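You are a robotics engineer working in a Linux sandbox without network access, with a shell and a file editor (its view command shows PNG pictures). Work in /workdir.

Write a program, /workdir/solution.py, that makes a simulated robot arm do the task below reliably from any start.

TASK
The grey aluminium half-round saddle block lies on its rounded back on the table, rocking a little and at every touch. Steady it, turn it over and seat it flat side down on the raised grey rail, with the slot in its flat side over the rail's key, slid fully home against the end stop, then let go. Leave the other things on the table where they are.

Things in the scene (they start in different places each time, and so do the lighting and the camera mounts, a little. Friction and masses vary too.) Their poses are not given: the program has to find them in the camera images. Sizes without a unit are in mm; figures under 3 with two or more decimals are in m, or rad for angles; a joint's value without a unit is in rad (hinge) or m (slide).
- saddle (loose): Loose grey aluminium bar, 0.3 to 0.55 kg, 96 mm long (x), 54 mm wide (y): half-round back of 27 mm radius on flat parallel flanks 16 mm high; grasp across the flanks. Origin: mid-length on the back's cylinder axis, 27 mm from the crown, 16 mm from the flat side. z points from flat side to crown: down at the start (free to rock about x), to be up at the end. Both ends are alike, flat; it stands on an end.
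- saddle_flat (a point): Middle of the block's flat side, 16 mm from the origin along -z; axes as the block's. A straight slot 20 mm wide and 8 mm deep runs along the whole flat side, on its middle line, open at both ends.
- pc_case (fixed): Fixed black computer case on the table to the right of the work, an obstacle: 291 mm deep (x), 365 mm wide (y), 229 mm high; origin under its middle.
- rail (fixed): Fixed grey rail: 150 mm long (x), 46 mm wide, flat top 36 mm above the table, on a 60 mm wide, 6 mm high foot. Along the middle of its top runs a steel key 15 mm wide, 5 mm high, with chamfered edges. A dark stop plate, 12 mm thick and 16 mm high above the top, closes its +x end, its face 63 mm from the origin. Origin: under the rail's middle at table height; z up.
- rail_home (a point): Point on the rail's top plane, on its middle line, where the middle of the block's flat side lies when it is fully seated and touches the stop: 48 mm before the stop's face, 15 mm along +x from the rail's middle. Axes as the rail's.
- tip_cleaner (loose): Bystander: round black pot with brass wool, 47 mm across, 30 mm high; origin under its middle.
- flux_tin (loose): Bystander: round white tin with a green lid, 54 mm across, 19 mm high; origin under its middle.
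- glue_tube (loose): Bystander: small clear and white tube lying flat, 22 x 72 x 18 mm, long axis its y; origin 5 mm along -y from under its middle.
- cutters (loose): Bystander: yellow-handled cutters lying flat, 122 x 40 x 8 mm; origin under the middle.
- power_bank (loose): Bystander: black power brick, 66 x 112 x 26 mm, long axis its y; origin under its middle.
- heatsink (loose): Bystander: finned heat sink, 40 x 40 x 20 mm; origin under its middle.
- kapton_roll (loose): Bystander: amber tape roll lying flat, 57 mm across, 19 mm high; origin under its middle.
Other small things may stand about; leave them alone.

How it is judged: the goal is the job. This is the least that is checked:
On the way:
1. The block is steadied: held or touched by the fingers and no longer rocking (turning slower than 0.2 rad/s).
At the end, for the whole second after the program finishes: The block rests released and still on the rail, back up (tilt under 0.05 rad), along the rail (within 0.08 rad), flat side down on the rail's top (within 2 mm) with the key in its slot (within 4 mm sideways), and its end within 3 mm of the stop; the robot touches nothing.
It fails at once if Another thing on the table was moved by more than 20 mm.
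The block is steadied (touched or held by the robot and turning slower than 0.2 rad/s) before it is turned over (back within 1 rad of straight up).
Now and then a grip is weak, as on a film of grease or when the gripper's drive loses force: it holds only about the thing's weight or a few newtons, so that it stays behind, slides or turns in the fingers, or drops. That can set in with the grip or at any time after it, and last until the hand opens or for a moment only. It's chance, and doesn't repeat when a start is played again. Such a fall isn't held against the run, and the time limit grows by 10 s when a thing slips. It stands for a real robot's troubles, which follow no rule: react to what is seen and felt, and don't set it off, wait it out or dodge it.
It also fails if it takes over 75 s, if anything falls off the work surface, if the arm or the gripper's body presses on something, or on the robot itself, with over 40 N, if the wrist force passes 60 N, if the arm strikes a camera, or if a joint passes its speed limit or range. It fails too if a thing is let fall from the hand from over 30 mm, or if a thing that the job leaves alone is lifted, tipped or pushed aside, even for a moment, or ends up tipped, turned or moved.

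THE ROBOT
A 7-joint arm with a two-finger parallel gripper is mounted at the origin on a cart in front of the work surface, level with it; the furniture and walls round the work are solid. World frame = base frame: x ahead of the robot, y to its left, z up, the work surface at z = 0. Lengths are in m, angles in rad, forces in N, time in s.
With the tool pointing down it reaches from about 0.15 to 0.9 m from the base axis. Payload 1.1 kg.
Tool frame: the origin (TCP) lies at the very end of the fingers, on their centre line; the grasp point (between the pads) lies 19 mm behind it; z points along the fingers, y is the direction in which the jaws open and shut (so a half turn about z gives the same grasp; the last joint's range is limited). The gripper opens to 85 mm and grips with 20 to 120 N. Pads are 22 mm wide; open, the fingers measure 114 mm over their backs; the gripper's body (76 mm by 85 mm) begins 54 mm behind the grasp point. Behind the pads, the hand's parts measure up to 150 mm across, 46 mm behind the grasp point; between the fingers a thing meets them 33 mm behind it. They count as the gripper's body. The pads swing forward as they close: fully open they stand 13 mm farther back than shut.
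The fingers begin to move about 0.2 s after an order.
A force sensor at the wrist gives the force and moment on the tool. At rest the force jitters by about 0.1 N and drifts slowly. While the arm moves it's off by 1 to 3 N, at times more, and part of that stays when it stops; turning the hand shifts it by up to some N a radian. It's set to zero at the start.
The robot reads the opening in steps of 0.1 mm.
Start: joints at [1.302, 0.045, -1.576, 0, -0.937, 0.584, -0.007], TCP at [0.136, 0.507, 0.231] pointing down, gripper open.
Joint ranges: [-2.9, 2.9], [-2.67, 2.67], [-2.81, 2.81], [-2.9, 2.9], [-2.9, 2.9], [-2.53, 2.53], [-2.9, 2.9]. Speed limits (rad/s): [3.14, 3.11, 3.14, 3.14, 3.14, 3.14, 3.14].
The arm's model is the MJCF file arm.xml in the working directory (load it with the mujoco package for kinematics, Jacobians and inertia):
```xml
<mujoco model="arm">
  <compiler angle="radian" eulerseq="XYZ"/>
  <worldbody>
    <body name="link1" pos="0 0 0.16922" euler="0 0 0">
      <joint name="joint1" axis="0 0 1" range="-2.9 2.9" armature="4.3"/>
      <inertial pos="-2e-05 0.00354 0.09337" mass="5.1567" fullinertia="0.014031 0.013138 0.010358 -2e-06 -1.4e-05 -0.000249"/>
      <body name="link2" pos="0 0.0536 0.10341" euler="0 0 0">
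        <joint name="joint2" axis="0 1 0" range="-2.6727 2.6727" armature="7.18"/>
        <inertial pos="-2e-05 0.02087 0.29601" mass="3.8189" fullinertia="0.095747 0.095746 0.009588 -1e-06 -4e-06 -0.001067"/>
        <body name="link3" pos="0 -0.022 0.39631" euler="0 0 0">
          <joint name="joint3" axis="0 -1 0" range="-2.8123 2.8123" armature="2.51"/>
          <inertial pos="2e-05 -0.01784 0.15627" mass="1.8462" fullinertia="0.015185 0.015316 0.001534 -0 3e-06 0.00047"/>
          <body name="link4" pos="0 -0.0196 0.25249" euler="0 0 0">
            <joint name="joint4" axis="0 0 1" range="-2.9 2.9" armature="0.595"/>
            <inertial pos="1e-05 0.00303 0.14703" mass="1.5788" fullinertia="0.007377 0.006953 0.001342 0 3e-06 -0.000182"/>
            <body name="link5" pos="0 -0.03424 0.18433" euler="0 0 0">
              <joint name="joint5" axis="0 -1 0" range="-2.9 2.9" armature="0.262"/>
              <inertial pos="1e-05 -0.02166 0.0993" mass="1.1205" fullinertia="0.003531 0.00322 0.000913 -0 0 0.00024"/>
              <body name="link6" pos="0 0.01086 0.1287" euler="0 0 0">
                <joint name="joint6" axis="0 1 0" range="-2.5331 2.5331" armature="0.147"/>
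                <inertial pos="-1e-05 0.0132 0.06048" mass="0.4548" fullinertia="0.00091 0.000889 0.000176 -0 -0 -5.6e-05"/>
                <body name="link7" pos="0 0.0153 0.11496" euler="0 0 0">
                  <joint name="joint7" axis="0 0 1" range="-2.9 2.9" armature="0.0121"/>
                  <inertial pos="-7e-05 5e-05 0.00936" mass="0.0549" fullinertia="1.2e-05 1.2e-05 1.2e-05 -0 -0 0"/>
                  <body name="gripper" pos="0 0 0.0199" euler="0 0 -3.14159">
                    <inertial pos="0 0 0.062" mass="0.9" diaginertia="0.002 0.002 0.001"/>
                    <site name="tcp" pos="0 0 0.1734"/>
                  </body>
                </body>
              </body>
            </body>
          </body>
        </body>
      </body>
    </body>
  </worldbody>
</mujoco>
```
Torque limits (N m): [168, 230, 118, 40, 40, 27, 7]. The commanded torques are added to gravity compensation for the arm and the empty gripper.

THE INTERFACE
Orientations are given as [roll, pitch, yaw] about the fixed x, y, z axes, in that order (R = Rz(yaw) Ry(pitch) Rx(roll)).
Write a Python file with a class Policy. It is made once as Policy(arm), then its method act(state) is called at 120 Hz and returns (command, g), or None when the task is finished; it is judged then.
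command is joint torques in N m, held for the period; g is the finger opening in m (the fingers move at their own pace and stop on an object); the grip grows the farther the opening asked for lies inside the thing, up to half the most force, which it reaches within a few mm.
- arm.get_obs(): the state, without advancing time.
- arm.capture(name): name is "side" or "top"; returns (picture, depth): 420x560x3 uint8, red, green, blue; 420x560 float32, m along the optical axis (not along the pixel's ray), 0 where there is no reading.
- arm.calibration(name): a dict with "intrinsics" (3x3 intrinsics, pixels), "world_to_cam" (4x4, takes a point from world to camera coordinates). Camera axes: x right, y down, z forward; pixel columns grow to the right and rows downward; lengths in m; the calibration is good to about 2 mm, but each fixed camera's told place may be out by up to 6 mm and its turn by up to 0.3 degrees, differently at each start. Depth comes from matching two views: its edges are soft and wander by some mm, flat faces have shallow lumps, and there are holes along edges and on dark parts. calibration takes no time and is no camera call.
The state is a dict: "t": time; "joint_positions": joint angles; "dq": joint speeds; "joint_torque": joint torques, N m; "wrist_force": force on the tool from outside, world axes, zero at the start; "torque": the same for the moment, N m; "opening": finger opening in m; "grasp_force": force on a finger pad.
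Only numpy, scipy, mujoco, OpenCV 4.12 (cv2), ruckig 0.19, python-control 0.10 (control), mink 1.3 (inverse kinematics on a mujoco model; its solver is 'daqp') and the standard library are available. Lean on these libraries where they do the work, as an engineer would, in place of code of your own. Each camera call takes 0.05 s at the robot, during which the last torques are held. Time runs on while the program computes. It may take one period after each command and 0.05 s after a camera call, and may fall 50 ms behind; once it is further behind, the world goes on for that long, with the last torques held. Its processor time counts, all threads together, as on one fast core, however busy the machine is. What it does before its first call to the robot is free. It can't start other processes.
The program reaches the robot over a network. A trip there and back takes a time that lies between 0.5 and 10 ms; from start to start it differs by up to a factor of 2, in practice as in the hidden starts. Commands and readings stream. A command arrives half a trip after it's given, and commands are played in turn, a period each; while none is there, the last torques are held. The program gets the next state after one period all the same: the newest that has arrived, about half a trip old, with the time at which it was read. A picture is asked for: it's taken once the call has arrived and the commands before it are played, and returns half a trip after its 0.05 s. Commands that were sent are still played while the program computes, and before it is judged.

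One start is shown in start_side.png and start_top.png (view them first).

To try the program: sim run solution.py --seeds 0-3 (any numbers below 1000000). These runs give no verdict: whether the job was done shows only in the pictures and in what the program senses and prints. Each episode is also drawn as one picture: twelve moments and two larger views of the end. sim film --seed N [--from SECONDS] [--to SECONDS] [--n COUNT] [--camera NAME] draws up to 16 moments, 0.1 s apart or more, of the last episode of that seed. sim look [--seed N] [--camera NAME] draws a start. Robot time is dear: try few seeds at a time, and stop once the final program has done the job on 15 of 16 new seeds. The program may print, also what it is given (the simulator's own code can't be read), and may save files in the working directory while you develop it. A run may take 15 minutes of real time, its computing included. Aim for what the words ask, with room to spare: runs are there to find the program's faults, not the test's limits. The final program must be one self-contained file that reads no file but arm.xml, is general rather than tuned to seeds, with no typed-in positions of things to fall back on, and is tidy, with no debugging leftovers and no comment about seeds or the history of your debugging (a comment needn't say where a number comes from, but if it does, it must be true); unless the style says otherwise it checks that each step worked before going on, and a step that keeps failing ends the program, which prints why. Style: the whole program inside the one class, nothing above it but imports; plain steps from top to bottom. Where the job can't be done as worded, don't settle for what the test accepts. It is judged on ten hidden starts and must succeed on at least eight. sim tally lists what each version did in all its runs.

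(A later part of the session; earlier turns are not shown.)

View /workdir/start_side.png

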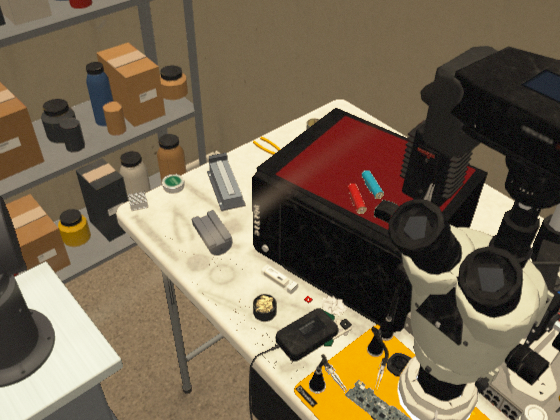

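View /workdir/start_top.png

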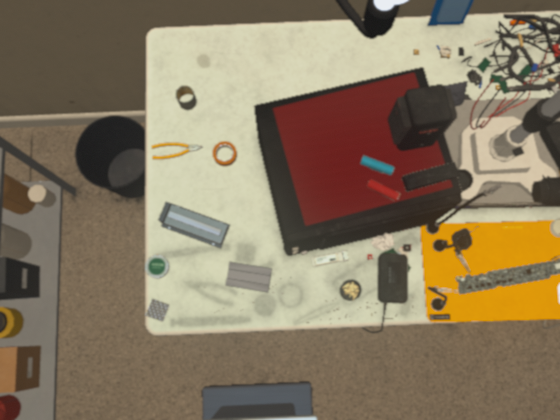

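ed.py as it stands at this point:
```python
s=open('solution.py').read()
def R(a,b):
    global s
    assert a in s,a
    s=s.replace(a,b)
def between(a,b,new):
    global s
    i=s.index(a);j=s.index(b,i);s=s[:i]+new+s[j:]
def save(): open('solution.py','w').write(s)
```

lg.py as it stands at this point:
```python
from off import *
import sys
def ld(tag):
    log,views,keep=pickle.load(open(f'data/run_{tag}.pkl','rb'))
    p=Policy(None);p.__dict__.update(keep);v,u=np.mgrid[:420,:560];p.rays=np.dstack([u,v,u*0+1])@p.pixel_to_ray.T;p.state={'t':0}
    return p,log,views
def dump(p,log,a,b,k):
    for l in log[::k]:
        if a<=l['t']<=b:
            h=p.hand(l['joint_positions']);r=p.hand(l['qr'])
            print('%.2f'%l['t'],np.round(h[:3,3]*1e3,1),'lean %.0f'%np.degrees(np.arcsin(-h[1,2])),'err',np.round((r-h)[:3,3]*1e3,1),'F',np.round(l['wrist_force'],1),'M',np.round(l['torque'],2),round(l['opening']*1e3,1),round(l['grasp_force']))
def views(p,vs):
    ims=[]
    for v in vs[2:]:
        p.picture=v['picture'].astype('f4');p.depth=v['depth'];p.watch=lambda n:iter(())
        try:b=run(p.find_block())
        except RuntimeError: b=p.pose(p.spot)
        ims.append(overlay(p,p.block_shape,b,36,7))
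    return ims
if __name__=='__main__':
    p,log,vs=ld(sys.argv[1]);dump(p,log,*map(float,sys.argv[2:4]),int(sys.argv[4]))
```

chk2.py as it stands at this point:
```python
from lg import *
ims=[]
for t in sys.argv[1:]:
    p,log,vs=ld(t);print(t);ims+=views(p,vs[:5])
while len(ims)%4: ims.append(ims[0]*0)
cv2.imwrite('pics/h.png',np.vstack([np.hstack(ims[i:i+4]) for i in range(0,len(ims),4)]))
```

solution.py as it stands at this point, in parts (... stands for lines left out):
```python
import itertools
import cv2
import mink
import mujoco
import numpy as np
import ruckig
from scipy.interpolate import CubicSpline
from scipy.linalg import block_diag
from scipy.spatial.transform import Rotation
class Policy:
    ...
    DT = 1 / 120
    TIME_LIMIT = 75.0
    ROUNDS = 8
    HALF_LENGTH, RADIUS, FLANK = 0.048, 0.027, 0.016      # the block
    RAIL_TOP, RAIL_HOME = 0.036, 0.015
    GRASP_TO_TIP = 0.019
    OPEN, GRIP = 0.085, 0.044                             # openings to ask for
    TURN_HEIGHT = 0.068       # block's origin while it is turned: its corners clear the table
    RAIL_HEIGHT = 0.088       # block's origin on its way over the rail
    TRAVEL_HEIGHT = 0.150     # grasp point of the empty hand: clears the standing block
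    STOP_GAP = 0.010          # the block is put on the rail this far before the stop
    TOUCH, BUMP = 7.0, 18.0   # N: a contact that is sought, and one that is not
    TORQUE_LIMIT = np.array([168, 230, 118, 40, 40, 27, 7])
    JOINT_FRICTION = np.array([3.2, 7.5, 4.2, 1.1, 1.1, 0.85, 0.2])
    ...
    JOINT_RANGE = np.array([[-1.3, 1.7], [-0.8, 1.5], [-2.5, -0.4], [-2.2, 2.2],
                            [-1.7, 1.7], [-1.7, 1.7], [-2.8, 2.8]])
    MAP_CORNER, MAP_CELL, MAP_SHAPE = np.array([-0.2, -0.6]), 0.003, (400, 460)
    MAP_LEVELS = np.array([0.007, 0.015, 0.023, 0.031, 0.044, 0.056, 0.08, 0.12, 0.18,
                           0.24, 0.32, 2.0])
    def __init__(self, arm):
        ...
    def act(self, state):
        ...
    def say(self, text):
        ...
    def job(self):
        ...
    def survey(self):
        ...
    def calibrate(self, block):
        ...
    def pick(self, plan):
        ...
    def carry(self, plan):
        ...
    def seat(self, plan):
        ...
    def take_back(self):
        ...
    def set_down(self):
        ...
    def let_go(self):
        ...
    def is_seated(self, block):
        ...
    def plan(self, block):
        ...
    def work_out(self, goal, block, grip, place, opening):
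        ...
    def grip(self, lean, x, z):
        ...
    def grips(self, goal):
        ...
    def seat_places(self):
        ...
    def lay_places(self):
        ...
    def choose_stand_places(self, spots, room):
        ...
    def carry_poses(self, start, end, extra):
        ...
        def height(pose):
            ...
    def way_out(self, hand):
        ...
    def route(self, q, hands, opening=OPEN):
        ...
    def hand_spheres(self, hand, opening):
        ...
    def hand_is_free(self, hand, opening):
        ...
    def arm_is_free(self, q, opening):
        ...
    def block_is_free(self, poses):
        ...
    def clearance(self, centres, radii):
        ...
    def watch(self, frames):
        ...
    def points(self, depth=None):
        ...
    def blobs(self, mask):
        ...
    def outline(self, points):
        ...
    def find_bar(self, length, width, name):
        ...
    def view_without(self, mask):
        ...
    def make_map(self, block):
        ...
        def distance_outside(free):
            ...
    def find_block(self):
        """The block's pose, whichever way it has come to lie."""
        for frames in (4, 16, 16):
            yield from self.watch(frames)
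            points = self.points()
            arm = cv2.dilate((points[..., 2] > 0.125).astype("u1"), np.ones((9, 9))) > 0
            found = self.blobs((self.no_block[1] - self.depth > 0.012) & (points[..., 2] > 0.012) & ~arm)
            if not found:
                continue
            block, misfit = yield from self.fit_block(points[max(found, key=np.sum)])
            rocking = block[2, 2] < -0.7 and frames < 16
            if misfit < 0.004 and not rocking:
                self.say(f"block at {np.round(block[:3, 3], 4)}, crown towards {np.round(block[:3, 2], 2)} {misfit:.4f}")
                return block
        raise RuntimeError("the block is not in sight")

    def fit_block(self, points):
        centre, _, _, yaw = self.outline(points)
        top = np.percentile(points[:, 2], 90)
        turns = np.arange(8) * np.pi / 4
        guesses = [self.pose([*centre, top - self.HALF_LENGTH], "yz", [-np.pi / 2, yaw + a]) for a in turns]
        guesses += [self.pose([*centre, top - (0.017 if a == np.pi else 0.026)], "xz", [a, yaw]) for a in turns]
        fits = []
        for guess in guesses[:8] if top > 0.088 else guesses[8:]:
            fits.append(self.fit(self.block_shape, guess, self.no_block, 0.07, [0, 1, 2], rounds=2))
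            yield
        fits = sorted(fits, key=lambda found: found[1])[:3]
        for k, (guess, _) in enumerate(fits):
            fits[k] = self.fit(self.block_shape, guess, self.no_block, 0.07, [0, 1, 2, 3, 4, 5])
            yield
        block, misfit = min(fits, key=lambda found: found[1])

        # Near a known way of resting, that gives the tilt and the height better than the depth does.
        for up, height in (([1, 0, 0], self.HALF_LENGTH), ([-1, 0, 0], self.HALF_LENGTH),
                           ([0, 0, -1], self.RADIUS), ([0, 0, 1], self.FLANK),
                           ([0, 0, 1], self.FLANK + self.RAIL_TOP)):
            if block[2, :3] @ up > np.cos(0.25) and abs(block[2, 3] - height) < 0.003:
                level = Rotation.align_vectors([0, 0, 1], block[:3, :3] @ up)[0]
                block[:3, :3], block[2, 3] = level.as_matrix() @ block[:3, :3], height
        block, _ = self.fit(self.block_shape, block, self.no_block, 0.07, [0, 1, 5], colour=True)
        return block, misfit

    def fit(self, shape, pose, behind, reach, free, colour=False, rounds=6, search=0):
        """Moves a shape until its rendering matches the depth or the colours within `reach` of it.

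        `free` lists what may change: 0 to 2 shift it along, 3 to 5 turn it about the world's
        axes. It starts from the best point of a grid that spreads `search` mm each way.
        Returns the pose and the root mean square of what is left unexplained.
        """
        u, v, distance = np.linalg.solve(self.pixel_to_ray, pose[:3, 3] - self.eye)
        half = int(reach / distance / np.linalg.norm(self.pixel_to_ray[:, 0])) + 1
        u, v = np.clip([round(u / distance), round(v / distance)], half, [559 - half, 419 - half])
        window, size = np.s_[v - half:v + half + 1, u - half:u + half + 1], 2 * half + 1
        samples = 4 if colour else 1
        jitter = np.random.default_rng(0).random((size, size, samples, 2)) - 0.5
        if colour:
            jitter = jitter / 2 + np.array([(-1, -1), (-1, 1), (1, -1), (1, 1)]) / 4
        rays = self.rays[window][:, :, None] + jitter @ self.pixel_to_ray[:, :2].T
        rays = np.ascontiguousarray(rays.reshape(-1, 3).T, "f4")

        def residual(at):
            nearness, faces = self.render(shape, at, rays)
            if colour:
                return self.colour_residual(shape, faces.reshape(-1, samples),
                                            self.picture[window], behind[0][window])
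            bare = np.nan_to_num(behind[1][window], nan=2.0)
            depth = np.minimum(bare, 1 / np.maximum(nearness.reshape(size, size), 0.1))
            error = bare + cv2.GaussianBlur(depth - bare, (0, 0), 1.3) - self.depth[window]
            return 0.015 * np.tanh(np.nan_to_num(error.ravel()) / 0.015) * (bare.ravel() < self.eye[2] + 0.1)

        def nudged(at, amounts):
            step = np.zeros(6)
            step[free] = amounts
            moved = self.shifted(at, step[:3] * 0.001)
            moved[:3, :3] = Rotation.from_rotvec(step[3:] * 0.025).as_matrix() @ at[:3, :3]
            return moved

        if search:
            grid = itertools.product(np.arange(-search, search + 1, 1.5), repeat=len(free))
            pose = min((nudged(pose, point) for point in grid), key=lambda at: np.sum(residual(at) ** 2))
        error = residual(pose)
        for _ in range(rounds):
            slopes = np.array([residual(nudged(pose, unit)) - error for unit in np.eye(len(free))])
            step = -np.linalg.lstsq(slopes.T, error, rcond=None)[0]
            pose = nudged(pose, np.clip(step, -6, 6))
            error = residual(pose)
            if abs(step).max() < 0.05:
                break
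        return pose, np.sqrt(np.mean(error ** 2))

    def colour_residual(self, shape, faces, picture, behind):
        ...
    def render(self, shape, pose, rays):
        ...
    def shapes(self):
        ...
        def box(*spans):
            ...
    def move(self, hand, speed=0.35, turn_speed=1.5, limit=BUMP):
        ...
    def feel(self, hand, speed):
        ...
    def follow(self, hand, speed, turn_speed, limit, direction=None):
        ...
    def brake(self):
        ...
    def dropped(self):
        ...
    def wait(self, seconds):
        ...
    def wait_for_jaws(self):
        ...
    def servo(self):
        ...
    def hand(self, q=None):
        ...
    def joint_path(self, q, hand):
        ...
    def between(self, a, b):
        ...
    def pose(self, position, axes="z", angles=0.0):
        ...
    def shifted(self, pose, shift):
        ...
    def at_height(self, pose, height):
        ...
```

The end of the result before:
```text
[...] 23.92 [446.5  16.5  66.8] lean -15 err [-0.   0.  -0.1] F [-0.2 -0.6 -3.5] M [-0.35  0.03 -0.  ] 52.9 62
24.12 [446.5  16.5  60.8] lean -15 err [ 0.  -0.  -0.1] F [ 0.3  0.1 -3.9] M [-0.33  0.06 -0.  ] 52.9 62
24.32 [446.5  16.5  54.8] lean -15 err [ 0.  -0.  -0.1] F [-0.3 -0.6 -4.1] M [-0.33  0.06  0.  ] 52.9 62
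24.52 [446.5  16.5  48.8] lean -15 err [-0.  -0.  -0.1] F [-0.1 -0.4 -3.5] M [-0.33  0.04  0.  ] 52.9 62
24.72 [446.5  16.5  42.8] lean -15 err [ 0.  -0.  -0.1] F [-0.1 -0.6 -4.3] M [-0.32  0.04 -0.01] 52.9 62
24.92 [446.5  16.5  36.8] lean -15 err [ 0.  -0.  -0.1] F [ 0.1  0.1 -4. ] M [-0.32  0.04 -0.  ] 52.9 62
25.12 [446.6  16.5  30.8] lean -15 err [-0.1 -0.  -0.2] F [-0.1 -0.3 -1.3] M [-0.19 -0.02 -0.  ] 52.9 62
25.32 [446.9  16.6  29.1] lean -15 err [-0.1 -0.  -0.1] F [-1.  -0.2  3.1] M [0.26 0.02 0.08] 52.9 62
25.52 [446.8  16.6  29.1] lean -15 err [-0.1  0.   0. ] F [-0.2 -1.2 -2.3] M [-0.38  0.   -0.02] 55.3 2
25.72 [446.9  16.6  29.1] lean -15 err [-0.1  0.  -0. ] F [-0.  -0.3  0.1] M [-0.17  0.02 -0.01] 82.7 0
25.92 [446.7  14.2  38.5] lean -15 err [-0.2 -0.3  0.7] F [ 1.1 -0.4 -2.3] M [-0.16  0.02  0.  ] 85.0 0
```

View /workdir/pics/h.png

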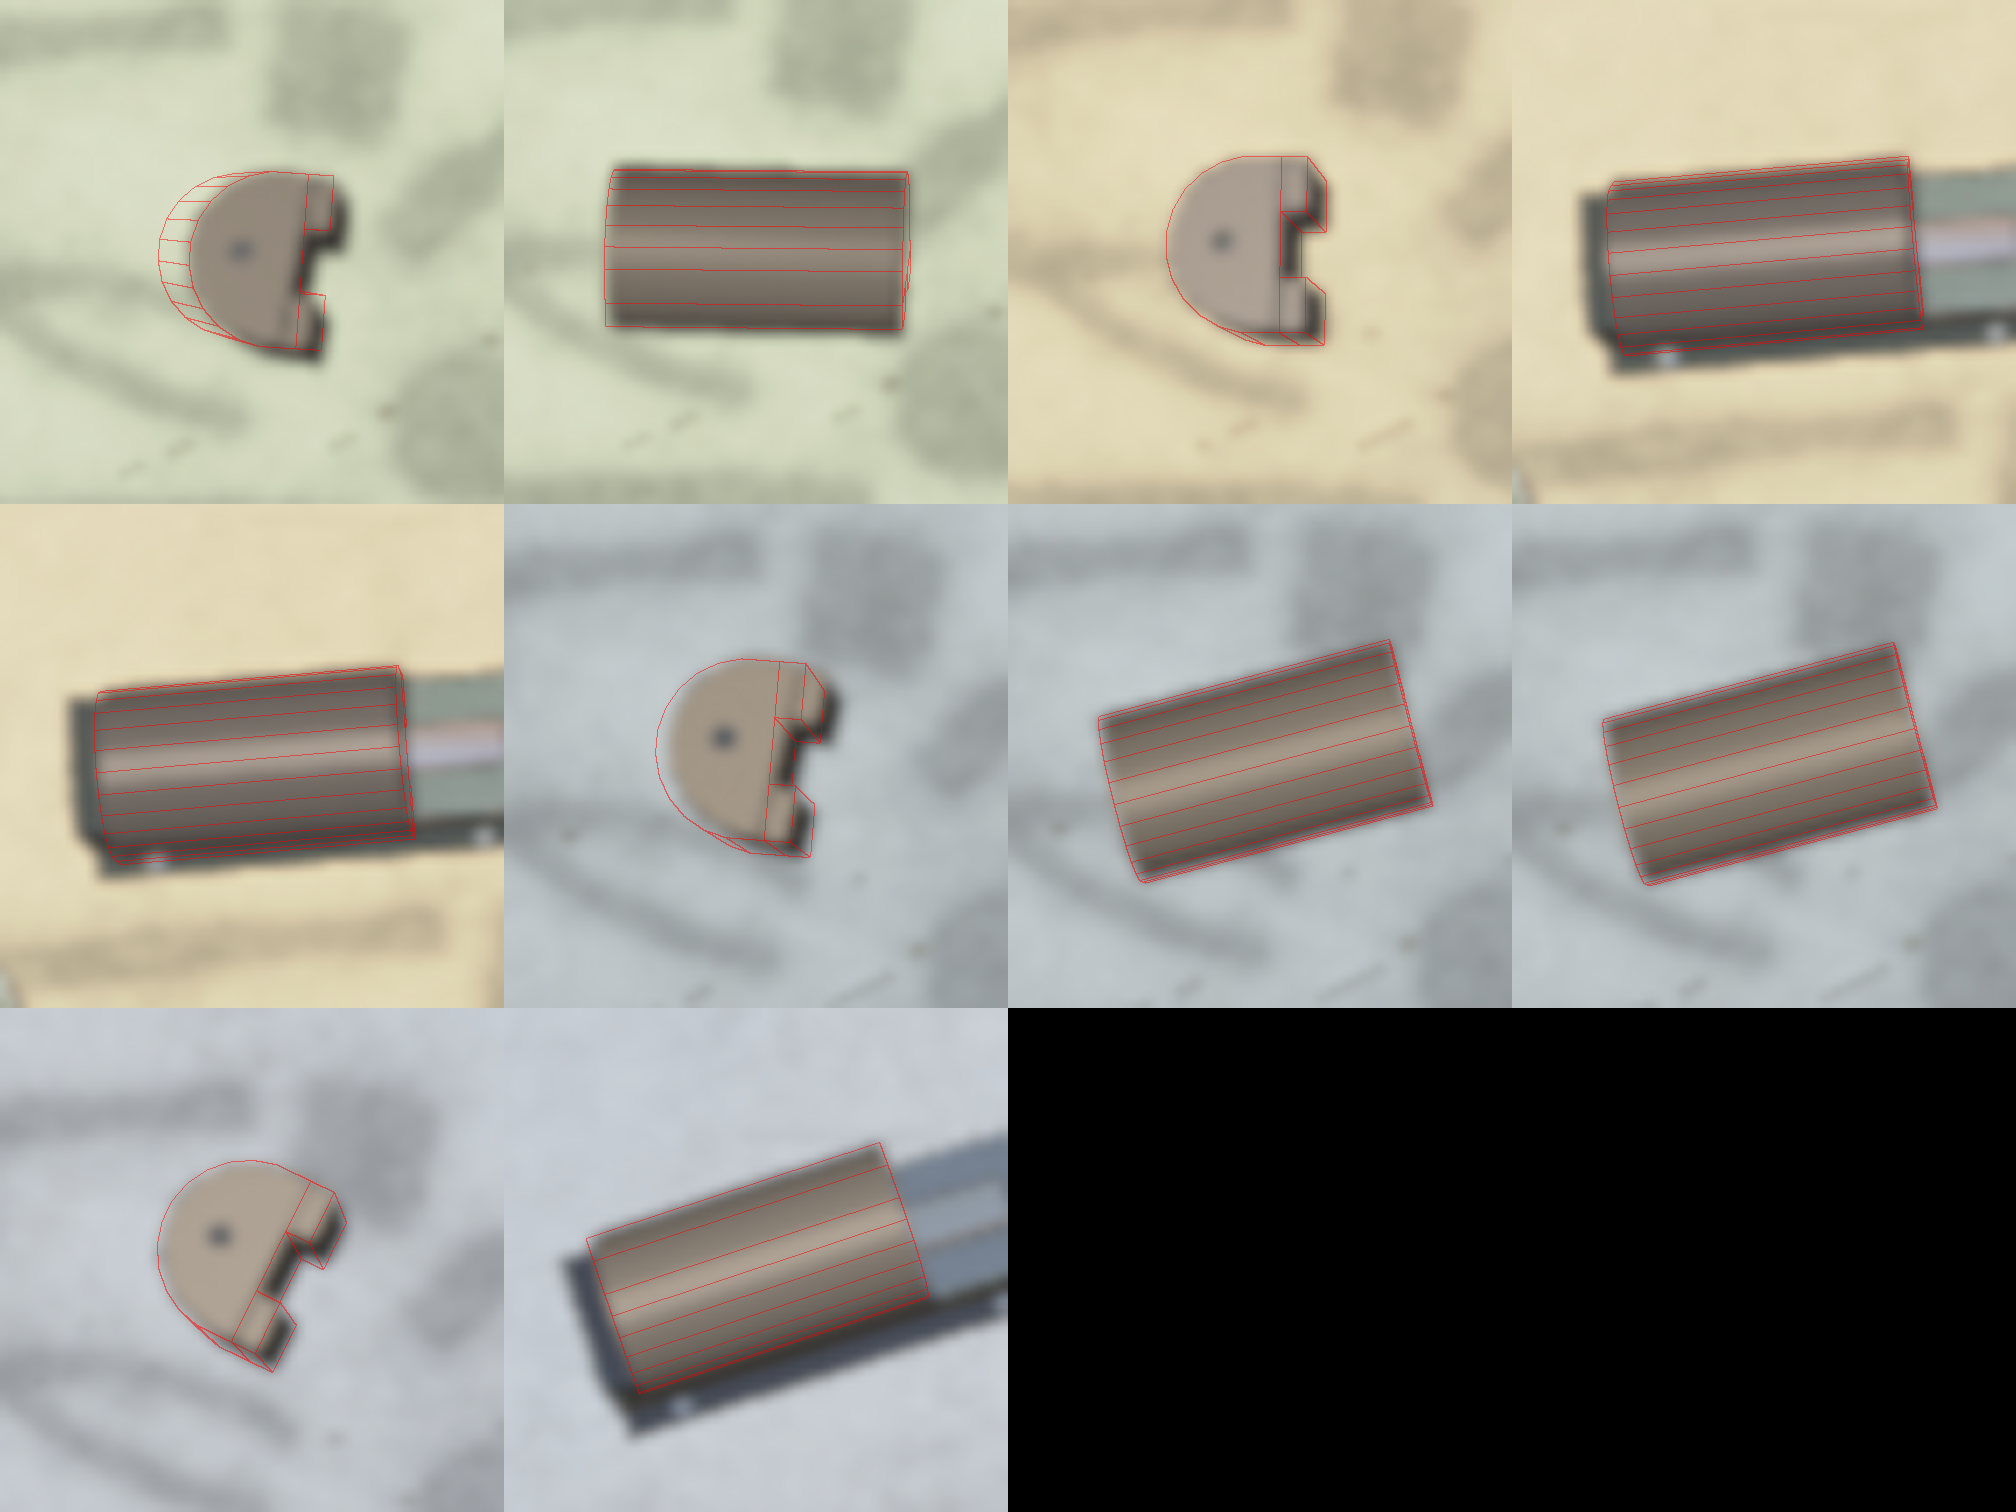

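```bash
cd /workdir; python - <<'E'
from ed import *
between('    def fit_block','    def fit(self','''    def fit_block(self, points):
        """Tries the ways in which the block can rest on the table or on the rail.

        Only where there is something to lean on, and it fits clearly better, may it lie askew.
        """
        centre, _, _, yaw = self.outline(points)
        top = np.percentile(points[:, 2], 90)
        turns = np.arange(8) * np.pi / 4
        if top > 0.088:
            resting = [self.pose([*centre, self.HALF_LENGTH], "yz", [-np.pi / 2, yaw + a]) for a in turns]
        else:
            resting = [self.pose([*centre, height], "xz", [roll, yaw]) for roll, height in
                       ((np.pi, self.RADIUS), (0, self.FLANK), (0, self.FLANK + self.RAIL_TOP))]
        block, misfit = yield from self.best_fit(resting, [0, 1, 5])
        if np.min(self.clearance(points * [1, 1, 0], 0)) < 0.01:
            rolled = [self.pose([*centre, top - self.RADIUS], "xz", [a, yaw]) for a in turns]
            askew, askew_misfit = yield from self.best_fit(rolled + [block], [0, 1, 2, 3, 4, 5])
            print("   fits", misfit, askew_misfit, askew[2], self.fit(self.block_shape, block, self.no_block, 0.07, [0,1,2])[0][2,3])
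            if askew_misfit < 0.75 * misfit:
                block, misfit = askew, askew_misfit
        block, _ = self.fit(self.block_shape, block, self.no_block, 0.065, [0, 1, 5], colour=True, search=4.5)
        return block, misfit

    def best_fit(self, guesses, free):
        """The block pose that explains the depth best; guesses within 10 % count as equal."""
        fits = []
        for guess in guesses:
            fits.append(self.fit(self.block_shape, guess, self.no_block, 0.07, free, rounds=4))
            yield
        return min(fits, key=lambda found: found[1])

''')
R('''"""The block pose that explains the depth best; guesses within 10 % count as equal."""''','''"""Refines each guess at the block's pose and returns the one that explains the depth best."""''')
R('''            grid = itertools.product(np.arange(-search, search + 1, 1.5), repeat=len(free))
            pose = min((nudged(pose, point) for point in grid), key=lambda at: np.sum(residual(at) ** 2))
''','''            grid = itertools.product(np.arange(-search, search + 1, 1.5) / 1000, repeat=2)
            pose = min((self.shifted(pose, [x, y, 0]) for x, y in grid),
                       key=lambda at: np.sum(residual(at) ** 2))
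''')
save()
E
cat > chk3.py <<'E'
from lg import *
ims=[]
for f in sorted(glob.glob('data/run_*')):
    t=f[9:-4];p,log,vs=ld(t);print(t)
    p.depth=p.no_block[1];p.make_map(p.pose(p.spot))
    t0=time.time();ims+=views(p,vs[:5]);print('   time',(time.time()-t0)/len(vs[2:5]))
ims=[cv2.resize(i,None,fx=.7,fy=.7,interpolation=cv2.INTER_AREA) for i in ims]
while len(ims)%5: ims.append(ims[0]*0)
cv2.imwrite('pics/h.png',np.vstack([np.hstack(ims[i:i+5]) for i in range(0,len(ims),5)]))
E
python chk3.py
```

View /workdir/pics/h.png

```text
15698541
   fits 0.0031331964 0.0027214698 [0.0805 0.032  0.9962 0.05  ] 0.04994896823447197
  0.0 s  block at [0.5939 0.1184 0.052 ], crown towards [0. 0. 1.] 0.0031
   time 1.2717453241348267
15698542
   fits 0.0027101121 0.00255118 [ 0.0012 -0.0112  0.9999  0.0499] 0.050354370539076626
  0.0 s  block at [0.6216 0.0921 0.052 ], crown towards [0. 0. 1.] 0.0027
   time 1.3144346475601196
15932715
  0.0 s  block at [0.4458 0.0238 0.048 ], crown towards [0.02 1.   0.  ] 0.0036
   fits 0.0025696456 0.0024349482 [0.0215 0.0575 0.9981 0.0512] 0.05147560901008546
  0.0 s  block at [0.5811 0.0766 0.052 ], crown towards [0. 0. 1.] 0.0026
   fits 0.002410345 0.002387818 [-0.0032  0.0477  0.9989  0.0512] 0.05128215891681611
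  0.0 s  block at [0.5798 0.0754 0.052 ], crown towards [0. 0. 1.] 0.0024
   time 0.8385576407114664
15932790
  0.0 s  block at [0.4606 0.0143 0.016 ], crown towards [0. 0. 1.] 0.0022
  0.0 s  block at [0.4597 0.0143 0.016 ], crown towards [0. 0. 1.] 0.0023
   time 0.9169576168060303
15932858
  0.0 s  block at [0.446  0.0098 0.016 ], crown towards [0. 0. 1.] 0.0025
   time 1.3254644870758057
15933132
   fits 0.0026070797 0.0023183033 [0.0564 0.1204 0.9911 0.0511] 0.05144867422431707
  0.0 s  block at [0.6337 0.1054 0.052 ], crown towards [0. 0. 1.] 0.0026
   time 1.4261177778244019
16060050
  0.0 s  block at [0.462  0.0003 0.048 ], crown towards [0.37 0.93 0.  ] 0.0039
   fits 0.002744192 0.0026759699 [-0.0035 -0.3271  0.945   0.0514] 0.051815208237618204
  0.0 s  block at [0.6067 0.0842 0.052 ], crown towards [0. 0. 1.] 0.0027
   time 1.2350306510925293
16082510
   fits 0.003290511 0.002813973 [ 0.0646 -0.9855  0.1569  0.0509] 0.05104622748494148
  0.0 s  block at [0.6167 0.0718 0.052 ], crown towards [0. 0. 1.] 0.0033
   time 1.2108052968978882
```

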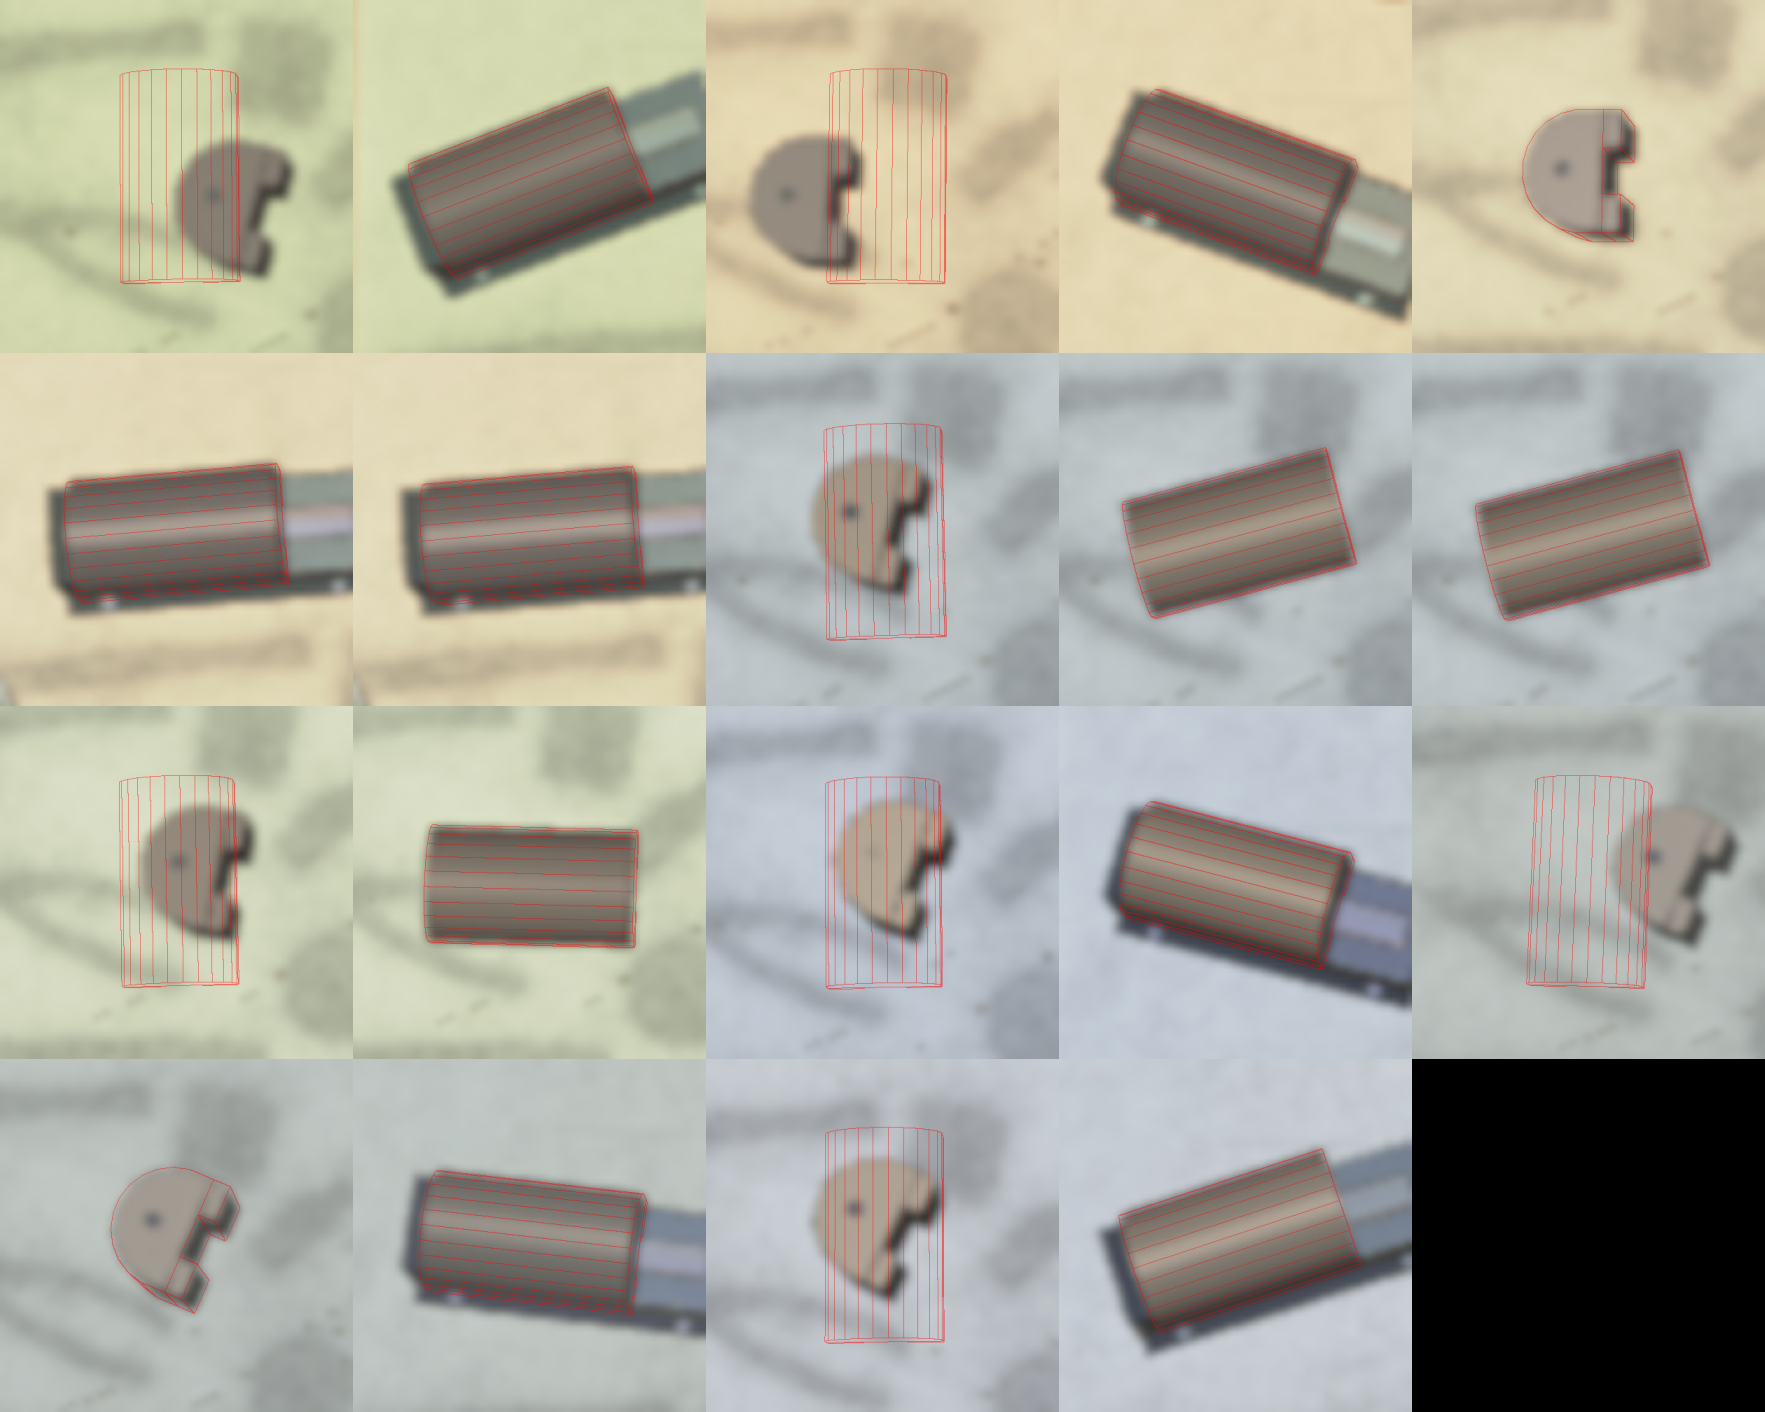

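```bash
cd /workdir; sed -i 's/misfit < 0.004 and/misfit < 0.008 and/; /print("   fits"/d' solution.py; python chk3.py | grep -E "0.048 |time"
```

View /workdir/pics/h.png

```text
  0.0 s  block at [ 0.4431 -0.0004  0.048 ], crown towards [0.25 0.97 0.  ] 0.0041
   time 0.9157577753067017
  0.0 s  block at [0.4459 0.0299 0.048 ], crown towards [0.02 1.   0.  ] 0.0041
   time 0.8017174005508423
  0.0 s  block at [0.4458 0.0238 0.048 ], crown towards [0.02 1.   0.  ] 0.0036
   time 0.8557807604471842
  0.0 s  block at [0.4611 0.0153 0.048 ], crown towards [0.26 0.97 0.  ] 0.0044
   time 0.7674923737843832
  0.0 s  block at [ 0.4459 -0.0001  0.048 ], crown towards [0.12 0.99 0.  ] 0.0043
   time 1.0116655826568604
  0.0 s  block at [0.4631 0.0054 0.048 ], crown towards [0.35 0.94 0.  ] 0.0048
   time 0.8535873889923096
  0.0 s  block at [0.4619 0.0003 0.048 ], crown towards [0.37 0.93 0.  ] 0.0043
  0.0 s  block at [0.462  0.0003 0.048 ], crown towards [0.37 0.93 0.  ] 0.0039
   time 0.7925199667612711
  0.0 s  block at [0.4763 0.0145 0.048 ], crown towards [0.44 0.9  0.  ] 0.0041
   time 0.8370392322540283
```

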